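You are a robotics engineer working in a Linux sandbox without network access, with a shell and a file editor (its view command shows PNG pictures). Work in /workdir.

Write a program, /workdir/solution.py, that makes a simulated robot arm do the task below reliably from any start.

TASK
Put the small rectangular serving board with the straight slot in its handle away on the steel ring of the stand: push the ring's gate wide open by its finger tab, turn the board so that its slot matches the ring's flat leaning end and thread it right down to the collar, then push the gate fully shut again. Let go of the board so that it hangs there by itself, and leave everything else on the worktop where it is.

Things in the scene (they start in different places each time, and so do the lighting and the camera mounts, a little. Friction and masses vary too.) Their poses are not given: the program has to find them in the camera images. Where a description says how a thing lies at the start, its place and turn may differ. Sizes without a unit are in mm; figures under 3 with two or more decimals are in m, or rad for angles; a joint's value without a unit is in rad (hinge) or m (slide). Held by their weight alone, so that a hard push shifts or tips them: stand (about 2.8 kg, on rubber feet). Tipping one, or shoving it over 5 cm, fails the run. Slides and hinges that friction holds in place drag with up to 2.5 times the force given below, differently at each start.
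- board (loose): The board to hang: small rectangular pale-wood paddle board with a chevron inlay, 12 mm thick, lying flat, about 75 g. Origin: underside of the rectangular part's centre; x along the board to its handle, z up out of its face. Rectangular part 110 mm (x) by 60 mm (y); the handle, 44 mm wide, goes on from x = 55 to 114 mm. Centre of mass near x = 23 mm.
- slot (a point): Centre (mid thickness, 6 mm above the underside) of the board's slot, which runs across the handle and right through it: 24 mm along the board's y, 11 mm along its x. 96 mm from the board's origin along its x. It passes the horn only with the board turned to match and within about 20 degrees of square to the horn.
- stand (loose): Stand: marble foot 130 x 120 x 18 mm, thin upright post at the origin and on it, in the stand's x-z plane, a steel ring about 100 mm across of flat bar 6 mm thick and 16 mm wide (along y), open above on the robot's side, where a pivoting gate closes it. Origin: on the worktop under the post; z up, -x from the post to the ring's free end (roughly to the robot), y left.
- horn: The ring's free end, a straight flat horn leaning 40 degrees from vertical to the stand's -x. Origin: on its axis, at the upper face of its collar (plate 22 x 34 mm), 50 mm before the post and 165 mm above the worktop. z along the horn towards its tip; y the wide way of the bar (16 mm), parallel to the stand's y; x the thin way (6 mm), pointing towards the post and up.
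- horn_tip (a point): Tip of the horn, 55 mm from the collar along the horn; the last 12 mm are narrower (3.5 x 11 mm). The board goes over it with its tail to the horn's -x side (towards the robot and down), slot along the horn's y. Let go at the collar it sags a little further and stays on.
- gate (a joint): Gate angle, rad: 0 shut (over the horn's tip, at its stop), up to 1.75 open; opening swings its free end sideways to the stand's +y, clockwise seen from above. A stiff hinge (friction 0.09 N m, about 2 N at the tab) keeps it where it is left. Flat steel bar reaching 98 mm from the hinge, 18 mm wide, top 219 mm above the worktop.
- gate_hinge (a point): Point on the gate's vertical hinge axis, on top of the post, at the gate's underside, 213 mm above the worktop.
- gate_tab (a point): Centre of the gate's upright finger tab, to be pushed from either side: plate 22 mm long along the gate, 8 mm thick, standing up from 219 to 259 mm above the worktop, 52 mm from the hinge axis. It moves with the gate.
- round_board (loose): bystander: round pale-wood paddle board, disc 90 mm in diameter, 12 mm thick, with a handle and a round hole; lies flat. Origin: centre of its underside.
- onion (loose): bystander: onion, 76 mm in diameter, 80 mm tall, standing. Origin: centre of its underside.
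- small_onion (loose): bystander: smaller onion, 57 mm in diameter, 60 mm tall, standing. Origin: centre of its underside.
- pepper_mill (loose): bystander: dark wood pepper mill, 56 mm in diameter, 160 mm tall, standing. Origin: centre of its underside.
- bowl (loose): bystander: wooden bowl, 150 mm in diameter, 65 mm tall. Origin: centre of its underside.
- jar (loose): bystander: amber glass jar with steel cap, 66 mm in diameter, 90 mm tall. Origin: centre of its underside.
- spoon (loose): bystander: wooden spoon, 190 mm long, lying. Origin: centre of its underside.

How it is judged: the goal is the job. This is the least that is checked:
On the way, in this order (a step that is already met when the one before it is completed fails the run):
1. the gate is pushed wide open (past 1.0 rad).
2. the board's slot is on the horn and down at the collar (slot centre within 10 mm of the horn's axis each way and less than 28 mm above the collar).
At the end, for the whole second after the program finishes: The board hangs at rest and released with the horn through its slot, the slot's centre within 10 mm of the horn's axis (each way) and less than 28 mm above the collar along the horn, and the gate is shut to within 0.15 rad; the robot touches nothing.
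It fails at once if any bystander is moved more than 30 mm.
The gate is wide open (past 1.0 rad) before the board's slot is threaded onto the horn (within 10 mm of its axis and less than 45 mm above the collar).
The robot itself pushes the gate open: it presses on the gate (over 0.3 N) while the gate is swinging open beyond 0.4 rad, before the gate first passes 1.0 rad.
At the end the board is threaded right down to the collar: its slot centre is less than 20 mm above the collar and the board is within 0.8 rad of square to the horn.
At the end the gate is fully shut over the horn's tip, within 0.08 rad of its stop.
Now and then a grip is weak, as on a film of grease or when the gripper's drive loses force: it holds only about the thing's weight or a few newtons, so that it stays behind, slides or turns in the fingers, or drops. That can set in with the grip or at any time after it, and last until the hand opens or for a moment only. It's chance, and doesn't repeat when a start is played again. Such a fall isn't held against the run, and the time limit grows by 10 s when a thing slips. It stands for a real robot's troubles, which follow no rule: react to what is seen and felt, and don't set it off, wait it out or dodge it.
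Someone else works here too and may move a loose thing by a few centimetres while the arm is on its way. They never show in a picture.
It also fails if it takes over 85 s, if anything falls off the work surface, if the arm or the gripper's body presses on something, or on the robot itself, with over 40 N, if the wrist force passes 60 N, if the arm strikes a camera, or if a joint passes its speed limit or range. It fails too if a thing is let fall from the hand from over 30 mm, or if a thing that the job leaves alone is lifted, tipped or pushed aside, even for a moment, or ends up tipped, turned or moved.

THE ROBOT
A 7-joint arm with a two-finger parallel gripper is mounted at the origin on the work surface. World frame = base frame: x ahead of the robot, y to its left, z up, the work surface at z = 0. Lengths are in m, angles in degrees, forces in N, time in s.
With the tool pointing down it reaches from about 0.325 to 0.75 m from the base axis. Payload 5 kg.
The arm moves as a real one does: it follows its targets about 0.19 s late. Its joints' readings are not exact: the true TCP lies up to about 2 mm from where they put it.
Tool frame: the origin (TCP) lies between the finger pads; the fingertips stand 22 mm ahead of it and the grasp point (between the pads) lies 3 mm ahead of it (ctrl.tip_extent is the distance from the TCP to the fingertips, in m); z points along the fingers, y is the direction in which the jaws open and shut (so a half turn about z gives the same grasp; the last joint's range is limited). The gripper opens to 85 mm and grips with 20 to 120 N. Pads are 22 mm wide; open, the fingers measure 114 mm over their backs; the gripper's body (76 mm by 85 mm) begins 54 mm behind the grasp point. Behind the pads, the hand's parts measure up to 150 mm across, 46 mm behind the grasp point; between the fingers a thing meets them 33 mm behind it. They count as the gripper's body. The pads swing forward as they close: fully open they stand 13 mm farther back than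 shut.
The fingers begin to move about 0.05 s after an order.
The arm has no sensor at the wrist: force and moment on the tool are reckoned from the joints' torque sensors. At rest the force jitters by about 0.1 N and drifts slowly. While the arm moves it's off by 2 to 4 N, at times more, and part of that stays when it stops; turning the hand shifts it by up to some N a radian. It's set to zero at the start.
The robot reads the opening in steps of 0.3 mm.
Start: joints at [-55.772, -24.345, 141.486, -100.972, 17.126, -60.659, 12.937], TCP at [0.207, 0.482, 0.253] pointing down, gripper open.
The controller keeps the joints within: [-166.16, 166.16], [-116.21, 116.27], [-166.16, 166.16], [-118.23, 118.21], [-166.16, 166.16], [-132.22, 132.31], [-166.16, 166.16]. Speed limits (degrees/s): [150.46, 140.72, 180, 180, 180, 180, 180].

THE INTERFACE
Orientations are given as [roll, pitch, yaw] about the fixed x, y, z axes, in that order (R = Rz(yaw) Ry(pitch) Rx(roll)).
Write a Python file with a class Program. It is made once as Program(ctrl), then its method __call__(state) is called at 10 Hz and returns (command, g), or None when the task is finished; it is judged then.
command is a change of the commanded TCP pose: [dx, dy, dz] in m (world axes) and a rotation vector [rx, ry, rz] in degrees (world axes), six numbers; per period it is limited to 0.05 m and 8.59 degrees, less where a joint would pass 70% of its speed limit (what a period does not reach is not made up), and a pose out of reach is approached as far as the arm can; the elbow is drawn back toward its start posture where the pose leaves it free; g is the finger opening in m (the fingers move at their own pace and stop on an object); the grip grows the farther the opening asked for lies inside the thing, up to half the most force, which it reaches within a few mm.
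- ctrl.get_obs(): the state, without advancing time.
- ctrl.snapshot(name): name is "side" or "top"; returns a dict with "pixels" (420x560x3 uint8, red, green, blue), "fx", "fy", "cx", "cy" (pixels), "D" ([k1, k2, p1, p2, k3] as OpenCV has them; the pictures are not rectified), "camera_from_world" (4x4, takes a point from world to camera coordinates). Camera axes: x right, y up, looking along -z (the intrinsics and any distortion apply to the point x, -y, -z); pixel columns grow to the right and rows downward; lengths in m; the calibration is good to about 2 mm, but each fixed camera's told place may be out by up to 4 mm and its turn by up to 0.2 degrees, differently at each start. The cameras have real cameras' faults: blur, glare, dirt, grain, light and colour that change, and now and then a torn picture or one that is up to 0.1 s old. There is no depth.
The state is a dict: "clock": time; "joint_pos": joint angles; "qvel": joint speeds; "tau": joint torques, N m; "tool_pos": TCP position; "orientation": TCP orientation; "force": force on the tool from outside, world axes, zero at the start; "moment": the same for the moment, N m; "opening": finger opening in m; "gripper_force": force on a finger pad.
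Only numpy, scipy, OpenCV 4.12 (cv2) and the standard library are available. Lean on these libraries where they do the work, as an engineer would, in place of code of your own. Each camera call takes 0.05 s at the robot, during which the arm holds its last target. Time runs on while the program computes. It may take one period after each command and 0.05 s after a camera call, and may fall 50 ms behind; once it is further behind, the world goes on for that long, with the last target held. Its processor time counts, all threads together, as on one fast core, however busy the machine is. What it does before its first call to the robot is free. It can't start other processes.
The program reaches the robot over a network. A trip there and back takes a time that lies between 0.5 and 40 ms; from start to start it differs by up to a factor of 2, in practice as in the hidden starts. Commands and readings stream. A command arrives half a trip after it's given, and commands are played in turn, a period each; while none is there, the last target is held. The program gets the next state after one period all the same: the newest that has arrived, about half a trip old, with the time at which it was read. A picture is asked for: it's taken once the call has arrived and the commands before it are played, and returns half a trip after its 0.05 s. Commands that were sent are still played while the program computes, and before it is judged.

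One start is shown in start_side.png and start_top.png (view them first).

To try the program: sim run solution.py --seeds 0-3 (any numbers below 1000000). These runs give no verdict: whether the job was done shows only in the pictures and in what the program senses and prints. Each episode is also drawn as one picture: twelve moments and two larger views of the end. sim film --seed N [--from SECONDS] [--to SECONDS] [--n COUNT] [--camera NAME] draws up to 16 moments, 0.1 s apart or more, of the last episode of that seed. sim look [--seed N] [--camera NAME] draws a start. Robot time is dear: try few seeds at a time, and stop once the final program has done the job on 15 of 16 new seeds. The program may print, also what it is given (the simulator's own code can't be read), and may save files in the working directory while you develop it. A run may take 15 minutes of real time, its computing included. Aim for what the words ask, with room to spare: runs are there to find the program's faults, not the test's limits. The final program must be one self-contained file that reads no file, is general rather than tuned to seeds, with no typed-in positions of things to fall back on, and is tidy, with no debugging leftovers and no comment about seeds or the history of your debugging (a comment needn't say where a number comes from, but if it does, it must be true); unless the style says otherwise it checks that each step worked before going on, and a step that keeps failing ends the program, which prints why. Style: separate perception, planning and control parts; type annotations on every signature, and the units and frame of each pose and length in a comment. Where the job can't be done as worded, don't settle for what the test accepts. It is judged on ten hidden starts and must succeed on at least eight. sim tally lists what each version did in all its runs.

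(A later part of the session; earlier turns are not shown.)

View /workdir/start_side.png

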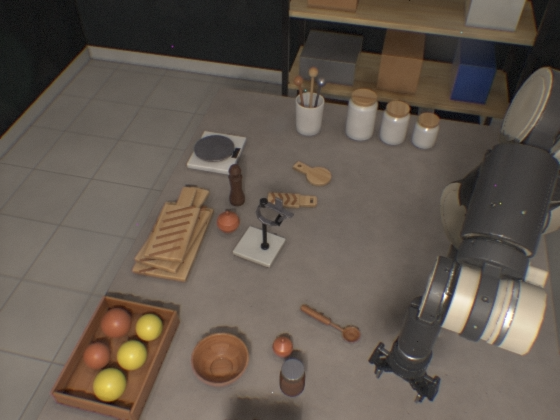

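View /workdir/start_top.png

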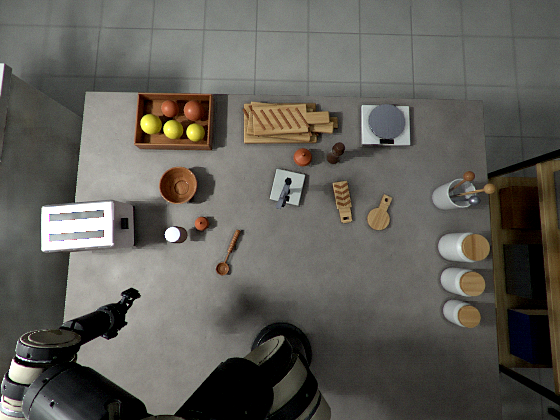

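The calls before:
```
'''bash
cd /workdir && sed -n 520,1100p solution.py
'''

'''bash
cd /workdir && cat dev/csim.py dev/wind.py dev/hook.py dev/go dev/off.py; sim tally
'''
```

```text
            return pose(*(rough + x)[:2] @ across) @ pivot @ pose(pitch=rough[2] + x[2]) @ in_pivot
        found = rough + refine(view, self.board, place, (0.001, 0.001, 0.015), hidden)
        return found[:2] @ across, float(found[2])

    def measure_grip(self, view: View, board: Array, pivot: Array, hand: Part) -> tuple[Array | None, float]:
        """For a held board that the arm's readings put at `board`: its slot's displacement and its droop.

        The displacement (m, world) is None if the board has slipped too far for threading.
        """
        seen = self.find_raised_board(view, pivot, board, np.radians(np.arange(-6, 130, 6)), [hand])
        if seen is None:
            return None, np.pi / 2
        shift, droop = seen
        slot = (board @ SLOT)[:3, 3]
        moved = shift + transform(pivot @ pose(pitch=droop) @ inv(pivot), slot) - slot
        # One camera gives no depth: take the likeliest mix of the arm's and the camera's
        # errors (world axes) and of the board's slide, twist and droop in the fingers (its own).
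        lever = np.linalg.norm(slot - pivot[:3, 3])
        in_hand = board[:3, :3] * [0.003, 0.035 * lever, (0.02 + max(abs(droop) - 0.06, 0)) * lever]
        precision = inv(np.diag([0.003, 0.003, 0.0012]) ** 2 + in_hand @ in_hand.T)
        sight = slot - view.eye
        moved -= sight * (sight @ precision @ (moved + self.GRIP_SAG * board[:3, 2])) / (sight @ precision @ sight)
        return (moved if abs(droop) < 0.14 and np.linalg.norm(moved) < 0.022 else None), droop

    def find_hung_board(self, view: View, stand: Array, hand: Part) -> float | None:
        """Height (m) above the collar at which the board hangs on the horn; None if it does not."""
        board = on_horn(stand, HORN_LENGTH / 3, 0)
        seen = self.find_raised_board(view, board @ SLOT, board, np.radians(np.arange(-45, 1, 5)), [hand], 12)
        if seen is None:
            return None
        horn = stand @ HORN
        sideways, rise, _ = np.linalg.solve(np.column_stack([horn[:3, 1], horn[:3, 2], board[:3, 3] - view.eye]), seen[0])
        height = HORN_LENGTH / 3 + rise
        return height if abs(sideways) < 0.012 and -0.008 < height < HORN_LENGTH else None


# ----------------------------------------------------------------------------- planning

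# The arm's chain, fitted to its joint and TCP readings: the offset before each joint
# and that joint's axis, in the frame of the joint before; then the offset to the TCP.
LINKS = np.array([[0, 0, 0.3626], [0, 0, 0], [0, 0.1105, 0.4212], [0, 0, 0],
                  [0, -0.0956, 0.3402], [0, 0, 0], [0, -0.0692, 0]])
AXES = np.array([[0, 0, 1], [0, 1, 0], [0, 0, 1], [0, -1, 0], [0, 0, 1], [0, -1, 0], [0, 0, 1.0]])
WRIST_TO_TCP = 0.351
POSTURE = np.radians([-55.772, -24.345, 141.486, -100.972, 17.126, -60.659, 12.937])  # the controller's
POSTURE_PULL = np.array([0, 1, 1, 1, 1, 1, 0])  # joints that it draws back to that posture
EASY_LOW = np.radians([-172, -100, 90, -116, -120, -122, -155])  # joint ranges in which it tracks freely
EASY_HIGH = np.radians([166, 100, 170, -30, 120, -15, 160])


def forward(q: Array) -> tuple[Array, Array, Array]:
    """For joint angles (n, 7): TCP poses, Jacobians and the joints' world positions (n, 7, 3)."""
    turn, point = np.tile(np.eye(3), (len(q), 1, 1)), np.zeros((len(q), 3))
    points, axes = [], []
    for link, axis, angle in zip(LINKS, AXES, q.T):
        point = point + turn @ link
        points.append(point)
        axes.append(turn @ axis)
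        turn = turn @ Rotation.from_rotvec(np.outer(angle, axis)).as_matrix()
    points, axes = np.stack(points, 1), np.stack(axes, 1)
    tool = np.tile(np.eye(4), (len(q), 1, 1))
    tool[:, :3, :3], tool[:, :3, 3] = turn * [-1, -1, 1], point + WRIST_TO_TCP * turn[:, :, 2]
    jacobian = np.concatenate([np.cross(axes, tool[:, None, :3, 3] - points), axes], 2).swapaxes(1, 2)
    return tool, jacobian, points


def settled_joints(tools: Array) -> Array:
    """Joint angles (n, 7) at which the arm would settle for TCP poses (n, 4, 4), limits aside."""
    wrist = tools[:, :3, 3] - WRIST_TO_TCP * tools[:, :3, 2]
    bearing = np.arctan2(wrist[:, 1], wrist[:, 0])
    q = np.tile(np.radians([-128.0, -38, 148, -90, 24, -60, 10]), (len(tools), 1))
    q[:, 0] += bearing
    q[:, 6] += wrap(bearing - np.arctan2(tools[:, 1, 0], tools[:, 0, 0]))
    for _ in range(14):
        actual, jacobian, _ = forward(q)
        error = pose_error(tools, actual)
        pull = 0.6 * POSTURE_PULL * (POSTURE - q)
        transposed = jacobian.swapaxes(1, 2)
        change = pull + (transposed @ np.linalg.solve(jacobian @ transposed + 1e-4 * np.eye(6),
                                                      error[..., None] - jacobian @ pull[..., None]))[..., 0]
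        q += change / np.maximum(1, np.abs(change).max(1, keepdims=True) / 0.4)
    q[:, 6] = wrap(q[:, 6])
    q[np.linalg.norm(error[:, :3], axis=1) > 0.005, 3] = 0  # out of reach counts as stretched out
    return q


def strain(q: Array) -> Array:
    """How far (rad) the worst joint of each posture lies outside its easy range."""
    return np.maximum(np.maximum(EASY_LOW - q, q - EASY_HIGH).max(-1), 0)


def hand_down(place: Array) -> Array:
    """TCP pose at `place`, pointing down but leaning just enough to keep the wrist within reach."""
    radius = np.hypot(*place[:2, 3])
    lean = np.arcsin(np.clip((np.clip(radius, 0.50, 0.68) - radius) / WRIST_TO_TCP, -0.5, 0.5))
    tool = place @ POINT_DOWN
    tool[:3, :3] = Rotation.from_rotvec(lean * np.array([-place[1, 3], place[0, 3], 0]) / radius).as_matrix() @ tool[:3, :3]
    return tool


GATE_GAP = 0.040  # jaw opening while the fingers straddle the tab
GATE_WIDE = 1.48  # angle to which the gate is opened


def gate_hand(stand: Array, angle: float, push: int, rise: float = 0) -> Array:
    """TCP pose astride the tab of a gate at `angle`, `rise` (m) above the working height.

    push = 1 lays the opening finger on the tab's outer edge, -1 the shutting one, 0 centres the tab.
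    """
    height = GATE_TOP + 0.009 + TIP_AHEAD_ON_TAB + rise
    edge = stand @ pose(yaw=-angle) @ pose(-TAB_RADIUS, -push * TAB_HALF_THICKNESS, height)
    return hand_down(edge @ pose(yaw=-0.12 * push) @ pose(0.002, push * GATE_GAP / 2))


@dataclass(frozen=True)
class Grip:
    """A grasp across the board's width."""

    along: float  # fingertips' place along the board's x, m
    lean: float  # hand's tilt from the board's normal towards its handle, rad
    flipped: bool = False  # hand turned half about its own axis

    def pivot(self) -> Array:
        """Middle of the fingertips, in the board frame; their lowest corner just clears the worktop."""
        return pose(self.along, 0, 0.0025 + PAD_HALF_WIDTH * abs(np.sin(self.lean)))

    def tool(self) -> Array:
        """TCP pose in the board frame."""
        return (self.pivot() @ pose(pitch=self.lean) @ pose(z=TIP_AHEAD_ON_BOARD, yaw=np.pi * self.flipped)
                @ POINT_DOWN)


# The more the hand leans, the nearer the tail it must hold for its body to miss the horn's tip.
HANGING_GRIPS = [Grip(0.010, np.radians(30)), Grip(-0.008, np.radians(40)), Grip(-0.034, np.radians(50))]
TURNING_GRIPS = [Grip(BOARD_CENTRE, np.radians(lean), flipped)
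                 for lean in (0, 15, -15, 30, -30) for flipped in (False, True)]
ENTRY_HEIGHT = HORN_LENGTH + 0.005  # board's underside above the collar before threading
SHOW_LIFT = 0.06  # how far above that the board is shown to the camera
CARRY_LIFT = 0.04  # height at which the board is turned


def shown(stand: Array, tilt: float, shift: float) -> Array:
    """Board pose above the horn, and `shift` (m) past it, in which the side camera measures it."""
    return pose(z=SHOW_LIFT) @ on_horn(stand, ENTRY_HEIGHT, tilt, (shift, 0))


@dataclass(frozen=True)
class HangPlan:
    grip: Grip
    entry_tilt: float  # board's tilt from square at the horn's tip, rad
    seated_tilt: float  # the same at the collar
    look_shift: float  # how far past the horn, along its x, the board is shown to the camera, m

    def tilt(self, height: float) -> float:
        return float(np.interp(height, (0.005, HORN_LENGTH), (self.seated_tilt, self.entry_tilt)))


def plan_hang(stand: Array, grips: Sequence[Grip] = HANGING_GRIPS) -> HangPlan:
    """The least leaning grip, and the least tilt of the board, with which the elbow can thread it."""
    def elbow(boards: list[Array], grip: Grip) -> Array:
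        return np.degrees(settled_joints(np.array(boards) @ grip.tool())[:, 3])

    def least_tilt(height: float, grip: Grip) -> float:
        # Past its limit the elbow swings outwards to make up the reach; share the lack with the tilt.
        tilts = np.arange(0, 15)
        fits = elbow([on_horn(stand, height, np.radians(t)) for t in tilts], grip) > -117 - 0.5 * tilts
        return float(np.radians(tilts[np.argmax(fits)] if fits.any() else tilts[-1]))

    grip = next((g for g in grips if least_tilt(ENTRY_HEIGHT, g) < np.radians(3)), grips[-1])
    entry_tilt = least_tilt(ENTRY_HEIGHT, grip)
    shifts = np.arange(0, 0.1, 0.01)
    free = elbow([shown(stand, entry_tilt, shift) for shift in shifts], grip) > -115
    return HangPlan(grip, entry_tilt, least_tilt(0, grip), shifts[np.argmax(free)] if free.any() else shifts[-1])


def swung(frames: Array, bearings: Array) -> Array:
    """Poses (n, 4, 4) turned about the base's axis by each of the bearings in turn."""
    return np.concatenate([pose(yaw=bearing) @ frames for bearing in bearings])


class PickPlanner:
    """Chooses how to take the board from the worktop, and where to lay it first if need be."""

    # Spheres (x, y, z, radius; m) that enclose the hand in the tool frame and the board in its own.
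    HAND = np.array([(0, s * y, z, r) for s in (-1, 1) for y, z, r in
                     ((0.043, 0.004, 0.012), (0.047, -0.018, 0.016), (0.052, -0.048, 0.024))]
                    + [(0, 0, -z, 0.044) for z in (0.09, 0.13, 0.17, 0.21)]
                    + [(0, 0, -0.26, 0.055), (0, 0, -WRIST_TO_TCP, 0.085)])
    BOARD = np.array([(x, 0, 0.01, 0.036) for x in (-0.03, 0, 0.03, 0.06, 0.09)])
    FOREARM_RADII = np.array([0.08, 0.065, 0.065, 0.075, 0.095])  # from the wrist to the elbow, m
    # Boxes (lowest and highest corner; m, stand frame) round the foot, the post, the ring and the open gate.
    STAND = [((-0.045, -0.06, 0), (0.085, 0.06, 0.018)), ((-0.01, -0.01, 0), (0.01, 0.01, 0.14)),
             ((-0.09, -0.02, 0.135), (0.025, 0.02, 0.23)), ((-0.02, 0, 0.21), (0.01, 0.1, 0.26))]
    AMPLE = 0.035  # clearance beyond which more is of no use, m

    def __init__(self, obstacles: Obstacles, stand: Array) -> None:
        self.obstacles, self.from_stand = obstacles, inv(stand)

    def gap(self, points: Array, radii: Array) -> Array:
        """Least gap (m) between each set of spheres, with world centres (n, m, 3), and anything else."""
        gaps = [self.obstacles.distance(points)]
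        in_stand = transform(self.from_stand, points)
        gaps += [np.linalg.norm(in_stand - np.clip(in_stand, low, high), axis=-1) for low, high in self.STAND]
        return (np.min(gaps, 0) - radii).min(1)

    def clearance(self, frames: Array, spheres: Array) -> Array:
        """The same for spheres that are fixed in a frame, at each of its poses (n, 4, 4)."""
        return self.gap(spheres[:, :3] @ frames[:, :3, :3].swapaxes(1, 2) + frames[:, None, :3, 3], spheres[:, 3])

    def rate(self, tools: Array, bearings: Array = np.zeros(1)) -> tuple[Array, Array, Array]:
        """Strain (rad), clearance (m) and last joint's angle at TCP poses (n, 4, 4) swung round the base.

        The results run through the poses for each of `bearings` in turn.
        """
        q = (settled_joints(tools) + np.outer(bearings, np.eye(7)[0])[:, None]).reshape(-1, 7)
        _, jacobian, joints = forward(q)
        forearm = joints[:, None, 4] - np.linspace(0, LINKS[4, 2], 5)[:, None] * jacobian[:, None, 3:, 4]
        gap = np.minimum(self.clearance(swung(tools, bearings), self.HAND), self.gap(forearm, self.FOREARM_RADII))
        return strain(q), gap, q[:, 6]

    def can_take(self, board: Array, grip: Grip, staged: bool) -> bool:
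        """Whether the grasp is easy and roomy; a place chosen for it need only allow it."""
        effort, gap, _ = self.rate((board @ grip.tool())[None])
        return bool(effort[0] < 0.12 and gap[0] > 0 if staged else effort[0] < 0.02 and gap[0] > 0.02)

    def turning_grips(self, board: Array) -> list[Grip]:
        """Grasps at the centre of mass that are about as good as the best one."""
        effort, gap, _ = self.rate(np.array([board @ grip.tool() for grip in TURNING_GRIPS]))
        cost = 10 * effort + np.abs([g.lean for g in TURNING_GRIPS]) + 50 * np.maximum(0.008 - gap, 0)
        if effort[np.argmin(cost)] > 0.2:
            raise TaskError("the board lies out of the arm's reach")
        return [grip for grip, c in zip(TURNING_GRIPS, cost) if c < cost.min() + 0.3]

    def staging(self, board: Array, held: Sequence[Grip], wanted: Grip, low: bool = True) -> tuple[Array, Grip]:
        """Where to lay the board, held by one of `held`, so that it can then be taken by `wanted`.

        `board` is its present pose; `low` says that it travels just above the worktop.
        """
        bearings = np.radians(np.arange(-36, 31, 3))
        ahead = np.array([pose(radius, yaw=turn) @ pose(-BOARD_CENTRE) for radius in np.arange(0.39, 0.59, 0.03)
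                          for turn in np.radians(np.arange(-108, 109, 12))])
        spots = swung(ahead, bearings)
        take_effort, take_gap, take_joint = self.rate(ahead @ wanted.tool(), bearings)
        board_gap = self.clearance(spots, self.BOARD)
        travel = np.linalg.norm(spots[:, :2, 3] - board[:2, 3], axis=1)
        options = []
        for grip in held:
            place_effort, place_gap, place_joint = self.rate(ahead @ grip.tool(), bearings)
            effort, room = take_effort + place_effort, np.minimum.reduce([board_gap, take_gap, place_gap])
            turning = np.abs(place_joint - self.rate((board @ grip.tool())[None])[2]) + np.abs(place_joint - take_joint)
            cost = 100 * effort - 200 * np.minimum(room, self.AMPLE) + 4 * travel + 0.7 * turning + abs(grip.lean)
            options += [(cost[i], room[i], effort[i], spots[i], grip) for i in np.argsort(cost)[:25]]
        for _, room, effort, spot, grip in sorted(options, key=lambda option: option[0]):
            if room > 0.005 and effort < 0.1 and (not low or self.way_is_clear(board, spot, grip)):
                return spot, grip
        raise TaskError("there is no free place from which the board can be taken for hanging")

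    def way_is_clear(self, start: Array, end: Array, grip: Grip) -> bool:
        """Whether the hand misses everything between two board poses, at the turning height."""
        ends = [path_coordinates(pose(z=CARRY_LIFT) @ board @ grip.tool()) for board in (start, end)]
        tools = np.array([path_pose(c) for c in np.linspace(*ends, 12)])
        here = min(0.0, self.clearance(tools[:1], self.HAND)[0])
        flat = self.BOARD * [1, 1, 1, 0.6]
        return bool(self.clearance(tools, self.HAND).min() >= here
                    and self.clearance(tools @ inv(grip.tool()), flat).min() > -0.01)


def path_coordinates(tool: Array) -> Array:
    """A TCP pose as radius, bearing and height, the hand's tilt (2) and its twist from the bearing.

    Straight lines in these go round the base and never through the last joint's stop.
    """
    x, y, z = tool[:3, 3]
    bearing = np.arctan2(y, x)
    upright = (pose(yaw=-bearing) @ tool @ POINT_DOWN)[:3, :3]
    tilt = Rotation.align_vectors(upright[:, 2], [0, 0, 1])[0]
    return np.array([np.hypot(x, y), bearing, z, *tilt.as_rotvec()[:2], yaw_of(tilt.as_matrix().T @ upright)])


def path_pose(c: Array) -> Array:
    """Inverse of path_coordinates."""
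    tilted = pose(c[0], 0, c[2])
    tilted[:3, :3] = Rotation.from_rotvec([c[3], c[4], 0]).as_matrix()
    return pose(yaw=c[1]) @ tilted @ pose(yaw=c[5]) @ POINT_DOWN


def trajectory(waypoints: Sequence[Array], speeds: Sequence[float]) -> list[Array]:
    """TCP poses, one per period, past the waypoints with rounded corners; `speeds` in m/s per leg."""
    turn_rate, ramp = np.radians(7.5), 4  # per period; periods
    nodes = np.array([path_coordinates(w) for w in waypoints])
    legs = np.diff(nodes, axis=0)
    length = np.linalg.norm(legs[:, :3] * np.column_stack([np.ones(len(legs)), nodes[1:, 0], np.ones(len(legs))]), axis=1)
    angle = np.linalg.norm(np.column_stack([legs[:, 3:5], legs[:, 1] + legs[:, 5]]), axis=1)
    times = np.cumsum([0, *np.maximum.reduce([10 * length / speeds, angle / turn_rate, np.ones(len(legs))])])
    ticks = np.arange(2 - ramp, np.ceil(times[-1]) + ramp)
    path = np.column_stack([np.interp(ticks, times, column) for column in nodes.T])
    return [path_pose(c) for c in np.lib.stride_tricks.sliding_window_view(path, ramp, axis=0).mean(-1)]


# ------------------------------------------------------------------------------ control

class Arm:
    """Motion and sensing; its generator methods yield one command per period."""

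    FAST, CARRY, NEAR, SLOW = 0.42, 0.30, 0.12, 0.04  # m/s

    def __init__(self, state: dict) -> None:
        self.sense(state)
        self.target = self.tool.copy()  # commanded TCP pose
        self.jaws = float(state["opening"])  # commanded opening, m
        self.carrying = False

    def sense(self, state: dict) -> None:
        self.state = state
        self.tool = pose(*state["tool_pos"])  # measured TCP pose
        self.tool[:3, :3] = Rotation.from_euler("xyz", state["orientation"], degrees=True).as_matrix()

    def holds_board(self) -> bool:
        return abs(self.state["opening"] - BOARD_WIDTH) < 0.006

    def grips_firmly(self) -> bool:
        return self.state["gripper_force"] > 30

    def step(self, target: Array) -> Steps:
        """One period towards a nearby TCP pose."""
        change = pose_error(target, self.target)
        self.target = target
        yield np.concatenate([change[:3], np.degrees(change[3:])])
        if self.carrying and not self.holds_board():
            self.carrying = False
            raise BoardLost

    def wait(self, periods: int) -> Steps:
        for _ in range(periods):
            yield from self.step(self.target)

    def settle(self) -> Steps:
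        """Wait for the arm to reach its target; returns whether it did."""
        close = 0
        for _ in range(10):
            yield from self.wait(1)
            error = pose_error(self.target, self.tool)
            close = close + 1 if np.linalg.norm(error[:3]) < 0.0016 and np.linalg.norm(error[3:]) < 0.008 else 0
            if close == 2:
                break
        return close > 0

    def move(self, *legs: tuple[Array, float], settle: bool = True) -> Steps:
        """Go through (TCP pose, speed) legs. What the controller drops on the way is made up."""
        for _ in range(3):
            for target in trajectory([self.target, *(leg[0] for leg in legs)], [leg[1] for leg in legs]):
                yield from self.step(target)
            if not settle or (yield from self.settle()):
                return
            self.target, legs = self.tool.copy(), [(legs[-1][0], self.SLOW)]
        raise TaskError("the arm cannot reach a pose that it needs")

    def mean_force(self, periods: int = 3) -> Steps:
        """Force on the resting tool, N, world axes."""
        readings = []
        for _ in range(periods):
            yield from self.wait(1)
            readings.append(self.state["force"])
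        return np.mean(readings, axis=0)


class Threading:
    """Takes the held board from above the horn's tip down to the collar.

    The grip gives way like a soft spring along the horn, so a snag is hardly felt in that
    direction. Sideways it is stiff, so the slot is centred by touching its walls.
    """

    CONTACT = 2.8  # force that stands out of the estimate's noise, N
    JAM = 7.0  # N; the stand begins to move at about 10
    FEELING_HEIGHT = HORN_SHOULDER + 0.002  # above the collar, with the narrow tip well inside the slot
    PLAY = np.array([0.0075, 0.013])  # of the tip in the slot along the horn's x and y, m
    FEELING_STEP = (0.0007, 0.001)  # m per period

    def __init__(self, arm: Arm, stand: Array, plan: HangPlan) -> None:
        """`stand` is the stand's pose as the arm's readings and the planned grip would put it."""
        self.arm, self.stand, self.plan = arm, stand, plan
        self.offset = np.zeros(2)  # of the slot along the horn's x and y, m
        self.rest = np.zeros(3)  # force reading out of contact, N, world axes

    def hand(self, height: float) -> Array:
        return on_horn(self.stand, height, self.plan.tilt(height), self.offset) @ self.plan.grip.tool()

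    def force(self) -> Array:
        """Force on the board along the horn's axes, N."""
        return (self.arm.state["force"] - self.rest) @ (self.stand @ HORN)[:3, :3]

    def slot(self) -> Array:
        """The slot's centre in the horn frame, from the arm's readings."""
        return (inv(self.stand @ HORN) @ self.arm.tool @ inv(self.plan.grip.tool()) @ SLOT)[:3, 3]

    def run(self) -> Steps:
        """Returns whether the board got to the collar; if not, it is above the tip again."""
        arm = self.arm
        yield from arm.move((self.hand(ENTRY_HEIGHT + 0.02), arm.NEAR * 0.6), (self.hand(ENTRY_HEIGHT + 0.003), arm.SLOW))
        self.rest = yield from arm.mean_force()
        for _ in range(2):
            yield from arm.move((self.hand(self.FEELING_HEIGHT), arm.SLOW * 0.6), settle=False)
            yield from arm.wait(2)
            found_x = yield from self.centre(0)
            found_y = yield from self.centre(1)
            if not found_x and found_y:
                found_x = yield from self.centre(0)
            if not (found_x and found_y):
                break
            if (yield from self.slide_down()):
                return True
        yield from arm.move((self.hand(ENTRY_HEIGHT + 0.02), arm.SLOW), settle=False)
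        return False

    def centre(self, axis: int) -> Steps:
        """Touch the slot's two walls along one of the horn's axes and go to their middle, if both are there."""
        arm, play, start = self.arm, self.PLAY[axis], self.offset[axis]
        walls = []
        for sign in (1, -1):
            push = 0.0
            while push < self.CONTACT and sign * (self.offset[axis] - start) < play + 0.005:
                self.offset[axis] += sign * self.FEELING_STEP[axis]
                yield from arm.step(self.hand(self.FEELING_HEIGHT))
                push = -sign * self.force()[axis]
            if push >= self.CONTACT:
                walls.append(self.slot()[axis])
            self.offset[axis] = walls[0] - play / 2 if len(walls) == 1 else np.mean(walls) if walls else start
            yield from arm.step(self.hand(self.FEELING_HEIGHT))
            yield from arm.wait(2)
        return len(walls) == 2 and 0.2 * play < walls[0] - walls[1] < play + 0.006

    def slide_down(self) -> Steps:
        """Follow the horn, yielding sideways, until the board presses lightly on the collar."""
        force = np.zeros(3)
        heights = np.concatenate([np.arange(self.FEELING_HEIGHT, 0.036, -0.0015), np.arange(0.035, -0.004, -0.0025)])
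        for height in [*heights, *[heights[-1]] * 3]:
            yield from self.arm.step(self.hand(height))
            force = (force + self.force()) / 2
            if np.linalg.norm(force) > self.JAM:
                return self.slot()[2] < SLOT[2, 3] + 0.006
            self.offset += np.clip(0.0002 * (force[:2] - np.clip(force[:2], -1.8, 1.8)), -0.0004, 0.0004)
        return True


class Job:
    """The task, step by step; each step checks its result."""

    APPROACH_JAWS = 0.078  # openings, m
    LIGHT_JAWS = 0.0593
    FIRM_JAWS = 0.050
    TRAVEL_HEIGHT = 0.32  # TCP height at which the fingers clear everything
    HOVER_HEIGHT = 0.12  # TCP height at which the side camera sees under the hand
    ATTEMPTS = 4

    def __init__(self, arm: Arm, eyes: Perception) -> None:
        self.arm, self.eyes = arm, eyes
        self.gate_angle = 0.0
        self.out_of_the_way = arm.tool.copy()  # TCP pose from which both cameras see everything
        self.stand, self.board, self.obstacles = eyes.survey(self.gate_angle)

    def run(self) -> Steps:
        yield from self.open_gate()
        for _ in range(self.ATTEMPTS):
            try:
                plan = plan_hang(self.stand)
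                yield from self.take_board(plan.grip)
                if not (yield from self.hang_board(plan)):
                    continue
            except BoardLost:
                print("The board slipped out of the fingers.")
            if (yield from self.check_board()):
                break
        else:
            raise TaskError("the board would not stay in the fingers until it was on the horn")
        yield from self.shut_gate()

    # Looking

    def hand_part(self) -> Part:
        return self.eyes.hand, self.arm.tool

    def stand_part(self) -> Part:
        return stand_mesh(self.gate_angle), self.stand

    def update_stand(self, view: View, *occluders: Part) -> float:
        """Find the stand again; returns how far (m) its horn has moved."""
        found = self.eyes.find_stand(view, self.gate_angle, self.stand, [self.hand_part(), *occluders])
        if found is None:
            raise TaskError("the stand is no longer to be seen")
        moved = np.linalg.norm(((found - self.stand) @ HORN)[:3, 3])
        self.stand = found
        return float(moved)

    def survey_again(self) -> Steps:
        """Take the arm out of both cameras' way and find everything anew."""
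        arm = self.arm
        arm.jaws = self.APPROACH_JAWS
        aside = pose(z=self.TRAVEL_HEIGHT - self.out_of_the_way[2, 3]) @ self.out_of_the_way
        yield from arm.move((self.raised(self.TRAVEL_HEIGHT), arm.CARRY), (aside, arm.FAST), settle=False)
        self.stand, self.board, self.obstacles = self.eyes.survey(self.gate_angle)

    def raised(self, height: float) -> Array:
        """The commanded TCP pose, lifted to at least `height`."""
        return pose(z=max(height - self.arm.target[2, 3], 0)) @ self.arm.target

    # The gate

    def straddle_tab(self) -> Steps:
        """From travel height: lower the fingers on both sides of the tab."""
        arm = self.arm
        arm.jaws = GATE_GAP
        for _ in range(3):
            yield from arm.move((gate_hand(self.stand, self.gate_angle, 0, 0.055), arm.FAST))
            if self.update_stand(self.eyes.look()) < 0.006:
                break
        yield from arm.move((gate_hand(self.stand, self.gate_angle, 0), arm.NEAR), settle=False)

    def swing_gate(self, angle: float) -> Steps:
        """Push the tab round to `angle`; returns the finger's force (N) late in the swing."""
        arm = self.arm
        push = 1 if angle > self.gate_angle else -1
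        yield from arm.move((gate_hand(self.stand, self.gate_angle, push), arm.SLOW), settle=False)
        forces = []
        share = np.convolve(np.linspace(0, 1, 18), np.ones(4) / 4, "full")[:18]
        for s in np.concatenate([share, np.linspace(share[-1], 1, 4)[1:]]):
            yield from arm.step(gate_hand(self.stand, self.gate_angle + s * (angle - self.gate_angle), push))
            forces.append(arm.state["gripper_force"])
        yield from arm.wait(2)
        return float(np.median(forces[-7:]))

    def leave_tab(self) -> Steps:
        arm = self.arm
        yield from arm.move((gate_hand(self.stand, self.gate_angle, 0), arm.NEAR),
                            (gate_hand(self.stand, self.gate_angle, 0, 0.065), arm.NEAR * 1.5), settle=False)

    def open_gate(self) -> Steps:
        arm = self.arm
        yield from arm.move((self.raised(self.TRAVEL_HEIGHT), arm.FAST), settle=False)
        for _ in range(3):
            yield from self.straddle_tab()
            if (yield from self.swing_gate(GATE_WIDE)) > 0.3:
                self.gate_angle = GATE_WIDE
                yield from self.leave_tab()
                return
            yield from arm.move((self.raised(self.TRAVEL_HEIGHT), arm.NEAR), settle=False)
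        raise TaskError("the finger does not meet the gate's tab")

    def shut_gate(self) -> Steps:
        """Swing the gate nearly shut with the arm; the finger alone then feels for its stop."""
        arm = self.arm
        for _ in range(2):
            yield from self.straddle_tab()
            drag = yield from self.swing_gate(0.10)
            stopped = False
            if drag > 0.3:
                for self.gate_angle in (0.10, -0.08):
                    arm.jaws = GATE_GAP
                    yield from arm.move((gate_hand(self.stand, self.gate_angle, -1), arm.SLOW))
                    while arm.jaws > 0.014 and not stopped:
                        arm.jaws -= 0.0015
                        yield from arm.wait(1)
                        stopped = arm.state["gripper_force"] > drag + 0.8
                    if stopped:
                        break
                arm.jaws, self.gate_angle = GATE_GAP, 0.0
            yield from self.leave_tab()
            if stopped:
                yield from arm.settle()
                return
        raise TaskError("the gate does not come to its stop")

    # Taking the board

    def hover_over_board(self) -> Steps:
        """Bring the hand over the board and find the board from there."""
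        arm = self.arm
        arm.jaws = self.APPROACH_JAWS
        for attempt in range(2):
            twist = path_coordinates(self.board @ POINT_DOWN)[5]
            hover = hand_down(self.board @ pose(BOARD_CENTRE, 0, self.HOVER_HEIGHT, yaw=np.pi * (abs(twist) > 2.4)))
```

```text
import sys,pickle;sys.path.insert(0,'/workdir')
from solution import *
np.set_printoptions(precision=1,suppress=True,linewidth=220)
LIM=np.radians([166.16,116.2,166.16,118.2,166.16,132.2,166.16]);VM=np.radians([150.46,140.72,180,180,180,180,180])*.07
def cstep(q,T,gain=.052,mg=.15,kk=.0):
    """batched: q (n,7), T (n,4,4)"""
    q0=q.copy()
    for it in range(4):
        F,J,_=forward(q);e=pose_error(T,F);free=np.ones_like(q);fix=np.zeros_like(q)
        for _ in range(3):
            Jf=J*free[:,None];pull=(it==0)*(gain*POSTURE_PULL*(POSTURE-q)-kk*np.sign(q)*np.maximum(np.abs(q)-LIM+mg,0))*free
            r=e-(J@fix[...,None])[...,0]-(Jf@pull[...,None])[...,0]
            d=pull+fix+(Jf.swapaxes(1,2)@np.linalg.solve(Jf@Jf.swapaxes(1,2)+1e-5*np.eye(6),r[...,None]))[...,0]
            over=(np.abs(q+d)>LIM+1e-9)&(free>0)
            if not over.any():break
            fix=np.where(over,np.clip(q+d,-LIM,LIM)-q,fix);free=free*~over
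        q=np.clip(q+d/np.maximum(1,np.abs(d).max(1,keepdims=True)/.15),-LIM,LIM)
    d=q-q0;return q0+d/np.maximum(1,(np.abs(d)/VM).max(1,keepdims=True))
if __name__=='__main__':
  for k in('61557','9414','75601','10283'):
    L=pickle.load(open(f'runs/{k}.pkl','rb'))['log'];q=np.radians(L[0][1]['joint_pos'])[None];print(k)
    for i,l in enumerate(L[:-3]):
        q=cstep(q,l[3][None])
        if i%20==0 and 100<i<330:print(l[0],round(l[1]['clock'],1),np.degrees(q[0]),L[i+3][1]['joint_pos']-np.degrees(q[0]))
from csim import *
import multiprocessing as mp
stands=[pose(x,y,yaw=np.radians(a)) for x,y in((.48,0),(.48,.12),(.48,.25),(.52,0),(.52,.15),(.56,.03)) for a in(-18,0,18)]
plans=[plan_hang(s) for s in stands]
starts=[pose(.489,.009,yaw=-.42),pose(.416,-.19,yaw=-.2),pose(.5,-.29,yaw=1.4)]
def ev(a):
    psi,db,up=a;trs=[];q=[]
    for S,p in zip(stands,plans):
      for B in starts:
        g=p.grip;T0=B@g.tool();show=shown(S,p.entry_tilt,p.look_shift)@g.tool()
        W=pose(z=up,yaw=db)@show;c=(W@pose(z=-WRIST_TO_TCP))[:3,3];W=pose(*c)@pose(yaw=psi)@pose(*-c)@W
        H=lambda h:on_horn(S,h,p.tilt(h))@g.tool()
        t=[T0]*5+trajectory([T0,pose(z=.2)@T0,W,show],[.3,.3,.2])+[show]*10+trajectory([show,H(.075),H(.063)],[.07,.04])+[H(.063)]*8
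        trs.append(t);q.append(np.clip(settled_joints(T0[None])[0],-LIM,LIM))
    n=max(map(len,trs));trs=np.array([[t[0]]*(n-len(t))+t for t in trs]);q=np.array(q)
    for i in range(n):q=cstep(q,trs[:,i],.048,.1,.5)
    e=np.linalg.norm(pose_error(trs[:,-1],forward(q)[0])[:,:3],axis=1)
    return a,(e>.001).sum(),np.degrees(q[:,2]).reshape(-1,3).max(1).round(),np.degrees(q[:,1]).reshape(-1,3).min(1).round()
print([(round(np.degrees(p.entry_tilt)),float(p.look_shift)) for p in plans])
with mp.Pool(4) as P:
    for r in P.map(ev,[(psi,db,up) for psi in(0,.5,.9,1.3) for db in(0,.25) for up in(.03,.08)]):print(*r)

# ---- dev hooks
import pickle as _pk, inspect as _in
np.set_printoptions(precision=1,suppress=True,linewidth=200)
_L=dict(log=[],looks=[],fits=[]);_P=[None];_stack=[]
def _t(): return '%5.1f'%_P[0].arm.state['clock']
def _f(T): return np.array([T[0,3]*1e3,T[1,3]*1e3,np.degrees(yaw_of(T))])
def _wrap(name):
    g=getattr(Job,name)
    def w(self,*a,**k):
        _stack.append(name);t=_t()
        try: r=yield from g(self,*a,**k)
        finally: _stack.pop()
        if name not in('leave_tab',):print(t,_t(),name,r if r is not None else '',np.round(self.arm.state['joint_pos']).astype(int))
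        return r
    setattr(Job,name,w)
for _n,_g in list(vars(Job).items()):
    if _in.isgeneratorfunction(_g) and _n not in('run','open_gate','take_board','hang_board'):_wrap(_n)
def _spy(cls,name,show):
    g=getattr(cls,name)
    def w(self,*a,**k):
        r=g(self,*a,**k);x=show(r,a)
        if x is not None:print(_t(),'     ',name,*x)
        return r
    setattr(cls,name,w)
_spy(Perception,'find_stand',lambda r,a:[None if r is None else _f(r)])
_spy(Perception,'find_board',lambda r,a:[_f(r[0]),round(r[1],2)])
_spy(Perception,'find_raised_board',lambda r,a:[None] if r is None else [r[0]*1e3,round(np.degrees(r[1]),1),*[round(x,2) for x in r[2:]]])
_spy(Perception,'look',lambda r,a:_L['looks'].append((_t(),r.image.astype('u1'),{k:v for k,v in r.camera.items() if k!='pixels'},r.from_world,_P[0].arm.tool.copy())))
_spy(PickPlanner,'staging',lambda r,a:[_f(r[0]),r[1]])
_ph=plan_hang
def plan_hang(*a):
    r=_ph(*a);print('plan',np.degrees([r.grip.lean,r.entry_tilt,r.seated_tilt]),r.look_shift);return r
_rf=refine
def refine(view,mesh,place,steps,hidden):
    x=_rf(view,mesh,place,steps,hidden);_L['fits'].append((len(_L['looks']),view.image.astype('u1'),view.project(transform(place(x),mesh.points)),mesh.faces,hidden));return x
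_spy(Perception,'measure_grip',lambda r,a:[None if r[0] is None else r[0]*1e3])
_spy(Perception,'find_hung_board',lambda r,a:[r and round(r*1e3,1)])
_th=Threading.run
def _thread(self):
    _L.setdefault('thread',[]).append((len(_L['log']),self.stand,self.plan.grip.tool()));_stack.append('thread');t=_t();k=len(_L['log'])
    try:r=yield from _th(self)
    finally:_stack.pop()
    print(t,_t(),'THREAD',r,self.offset*1e3,'peak %.1f'%max(np.linalg.norm(l[1]['force']-self.rest) for l in _L['log'][k:]),np.round(self.arm.state['joint_pos']).astype(int));return r
Threading.run=_thread
_ce=Threading.centre
def _centre(self,a):
    r=yield from _ce(self,a);print(_t(),'      centre',a,r,self.offset*1e3);return r
Threading.centre=_centre
_call=Program.__call__
def _c(self,st):
    _P[0]=self
    try:r=_call(self,st)
    except Exception:
        import traceback;print(traceback.format_exc());r=None
    _L['log'].append((_stack[-1] if _stack else '',st,self.arm.tool.copy(),self.arm.target.copy(),self.arm.jaws))
    if r is None or len(_L['log'])%50==0:
        k=int(_L['looks'][0][2]['camera_from_world'][0,3]*1e7)%100000
        _pk.dump(_L,open('/workdir/dev/runs/%d.pkl'%k,'wb'))
        if r is None:print('log',k)
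    return r
Program.__call__=_c
cd /workdir; cat solution.py dev/hook.py $2 > dev/dbg.py; sim run dev/dbg.py --seeds $1 > dev/last.txt; cat dev/last.txt >> dev/all.txt; grep -vE "^ +0.0 |straddle_tab|set_down|printed|drawn" dev/last.txt | cut -c1-220
import sys,time,pickle,itertools;sys.path.insert(0,'/workdir')
import solution as S,numpy as np,cv2
from solution import *
cv2.setNumThreads(1);np.set_printoptions(precision=3,suppress=True,linewidth=200)
class C:
    def __init__(s,d):s.it={n:itertools.cycle(d[n]) for n in('top','side')}
    def snapshot(s,n):return next(s.it[n])
sp=S.search_plane;sc=[]
def sp2(*a):
    r=sp(*a);sc.append(round(r[1],2));return r
S.search_plane=sp2
f=lambda T:np.round([T[0,3]*1e3,T[1,3]*1e3,np.degrees(yaw_of(T))],1)
tiles=[]
for i in range(12):
    e=Perception(C(pickle.load(open(f'/workdir/dev/s{i}.pkl','rb'))));t=time.time();sc.clear();st,b,o=e.survey(0.);t1=time.time()
    h=plan_hang(st);t2=time.time();P=PickPlanner(o,st);ok=P.can_take(b,h.grip,False)
    w=P.way_is_clear;P.way_is_clear=lambda *a:(w(*a) or print("blocked",end=" "))
    try: spot,g=P.staging(b,P.turning_grips(b),h.grip)
    except TaskError as x: print(x);spot=b;g=h.grip
    print(i,f(st),f(b),sc,e.side_bias*1e3,np.degrees([h.grip.lean,h.entry_tilt,h.seated_tilt]),h.look_shift,ok,f(spot),round(g.lean,2),g.flipped,np.array(P.rate((spot@h.grip.tool())[None])).ravel(),np.array([t1-t,t2-t1,time.time()-t2]))
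    H=cv2.applyColorMap(((o.field<=0).sum(0)*13).clip(0,255).astype('u1'),cv2.COLORMAP_JET);H=cv2.resize(H,None,fx=4,fy=4,interpolation=0)
    px=lambda p:((p[...,:2]-o.origin[:2])*400+2).astype('i4')
    for T,c in((b,(255,255,255)),(spot,(0,255,0))):cv2.polylines(H,[px(transform(T,corners(BOARD_OUTLINE,0)))],True,c)
    cv2.polylines(H,[px(transform(st,corners(rectangle(-45,85,60),0)))],True,(255,255,255));T=spot@h.grip.tool();cv2.polylines(H,[px(np.array([T[:3,3],T[:3,3]-.351*T[:3,2]]))],False,(0,255,0),2)
    tiles.append(H.transpose(1,0,2)[::-1,::-1])
cv2.imwrite('/workdir/dev/z.png',np.vstack([np.hstack(tiles[j*4:j*4+4]) for j in range(3)]))
version 1, dev/grab.py: 2 runs, on seeds 0-1; peak wrist force 0 N, highest fall 0 mm, largest shift of a thing to be left alone 0 mm
version 2, dev/grab.py: 12 runs, on seeds 0-11; peak wrist force 0 N, highest fall 0 mm, largest shift of a thing to be left alone 0 mm
version 3, dev/ex.py: 1 runs, on seeds 0; peak wrist force 40 N, highest fall 74 mm, largest shift of a thing to be left alone 0 mm
version 4, dev/ex2.py: 1 runs, on seeds 9; peak wrist force 1 N, highest fall 0 mm, largest shift of a thing to be left alone 0 mm
version 5, dev/dbg.py: 1 runs, on seeds 0; peak wrist force 43 N, highest fall 2 mm, largest shift of a thing to be left alone 0 mm
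version 6, dev/dbg.py: 1 runs, on seeds 10; peak wrist force 13 N, highest fall 17 mm, largest shift of a thing to be left alone 0 mm
version 7, dev/dbg.py: 2 runs, on seeds 2-3; peak wrist force 22 N, highest fall 4 mm, largest shift of a thing to be left alone 0 mm
version 8, dev/dbg.py: 6 runs, on seeds 4-9; peak wrist force 25 N, highest fall 3 mm, largest shift of a thing to be left alone 0 mm
The program as it stands hasn't run.
```

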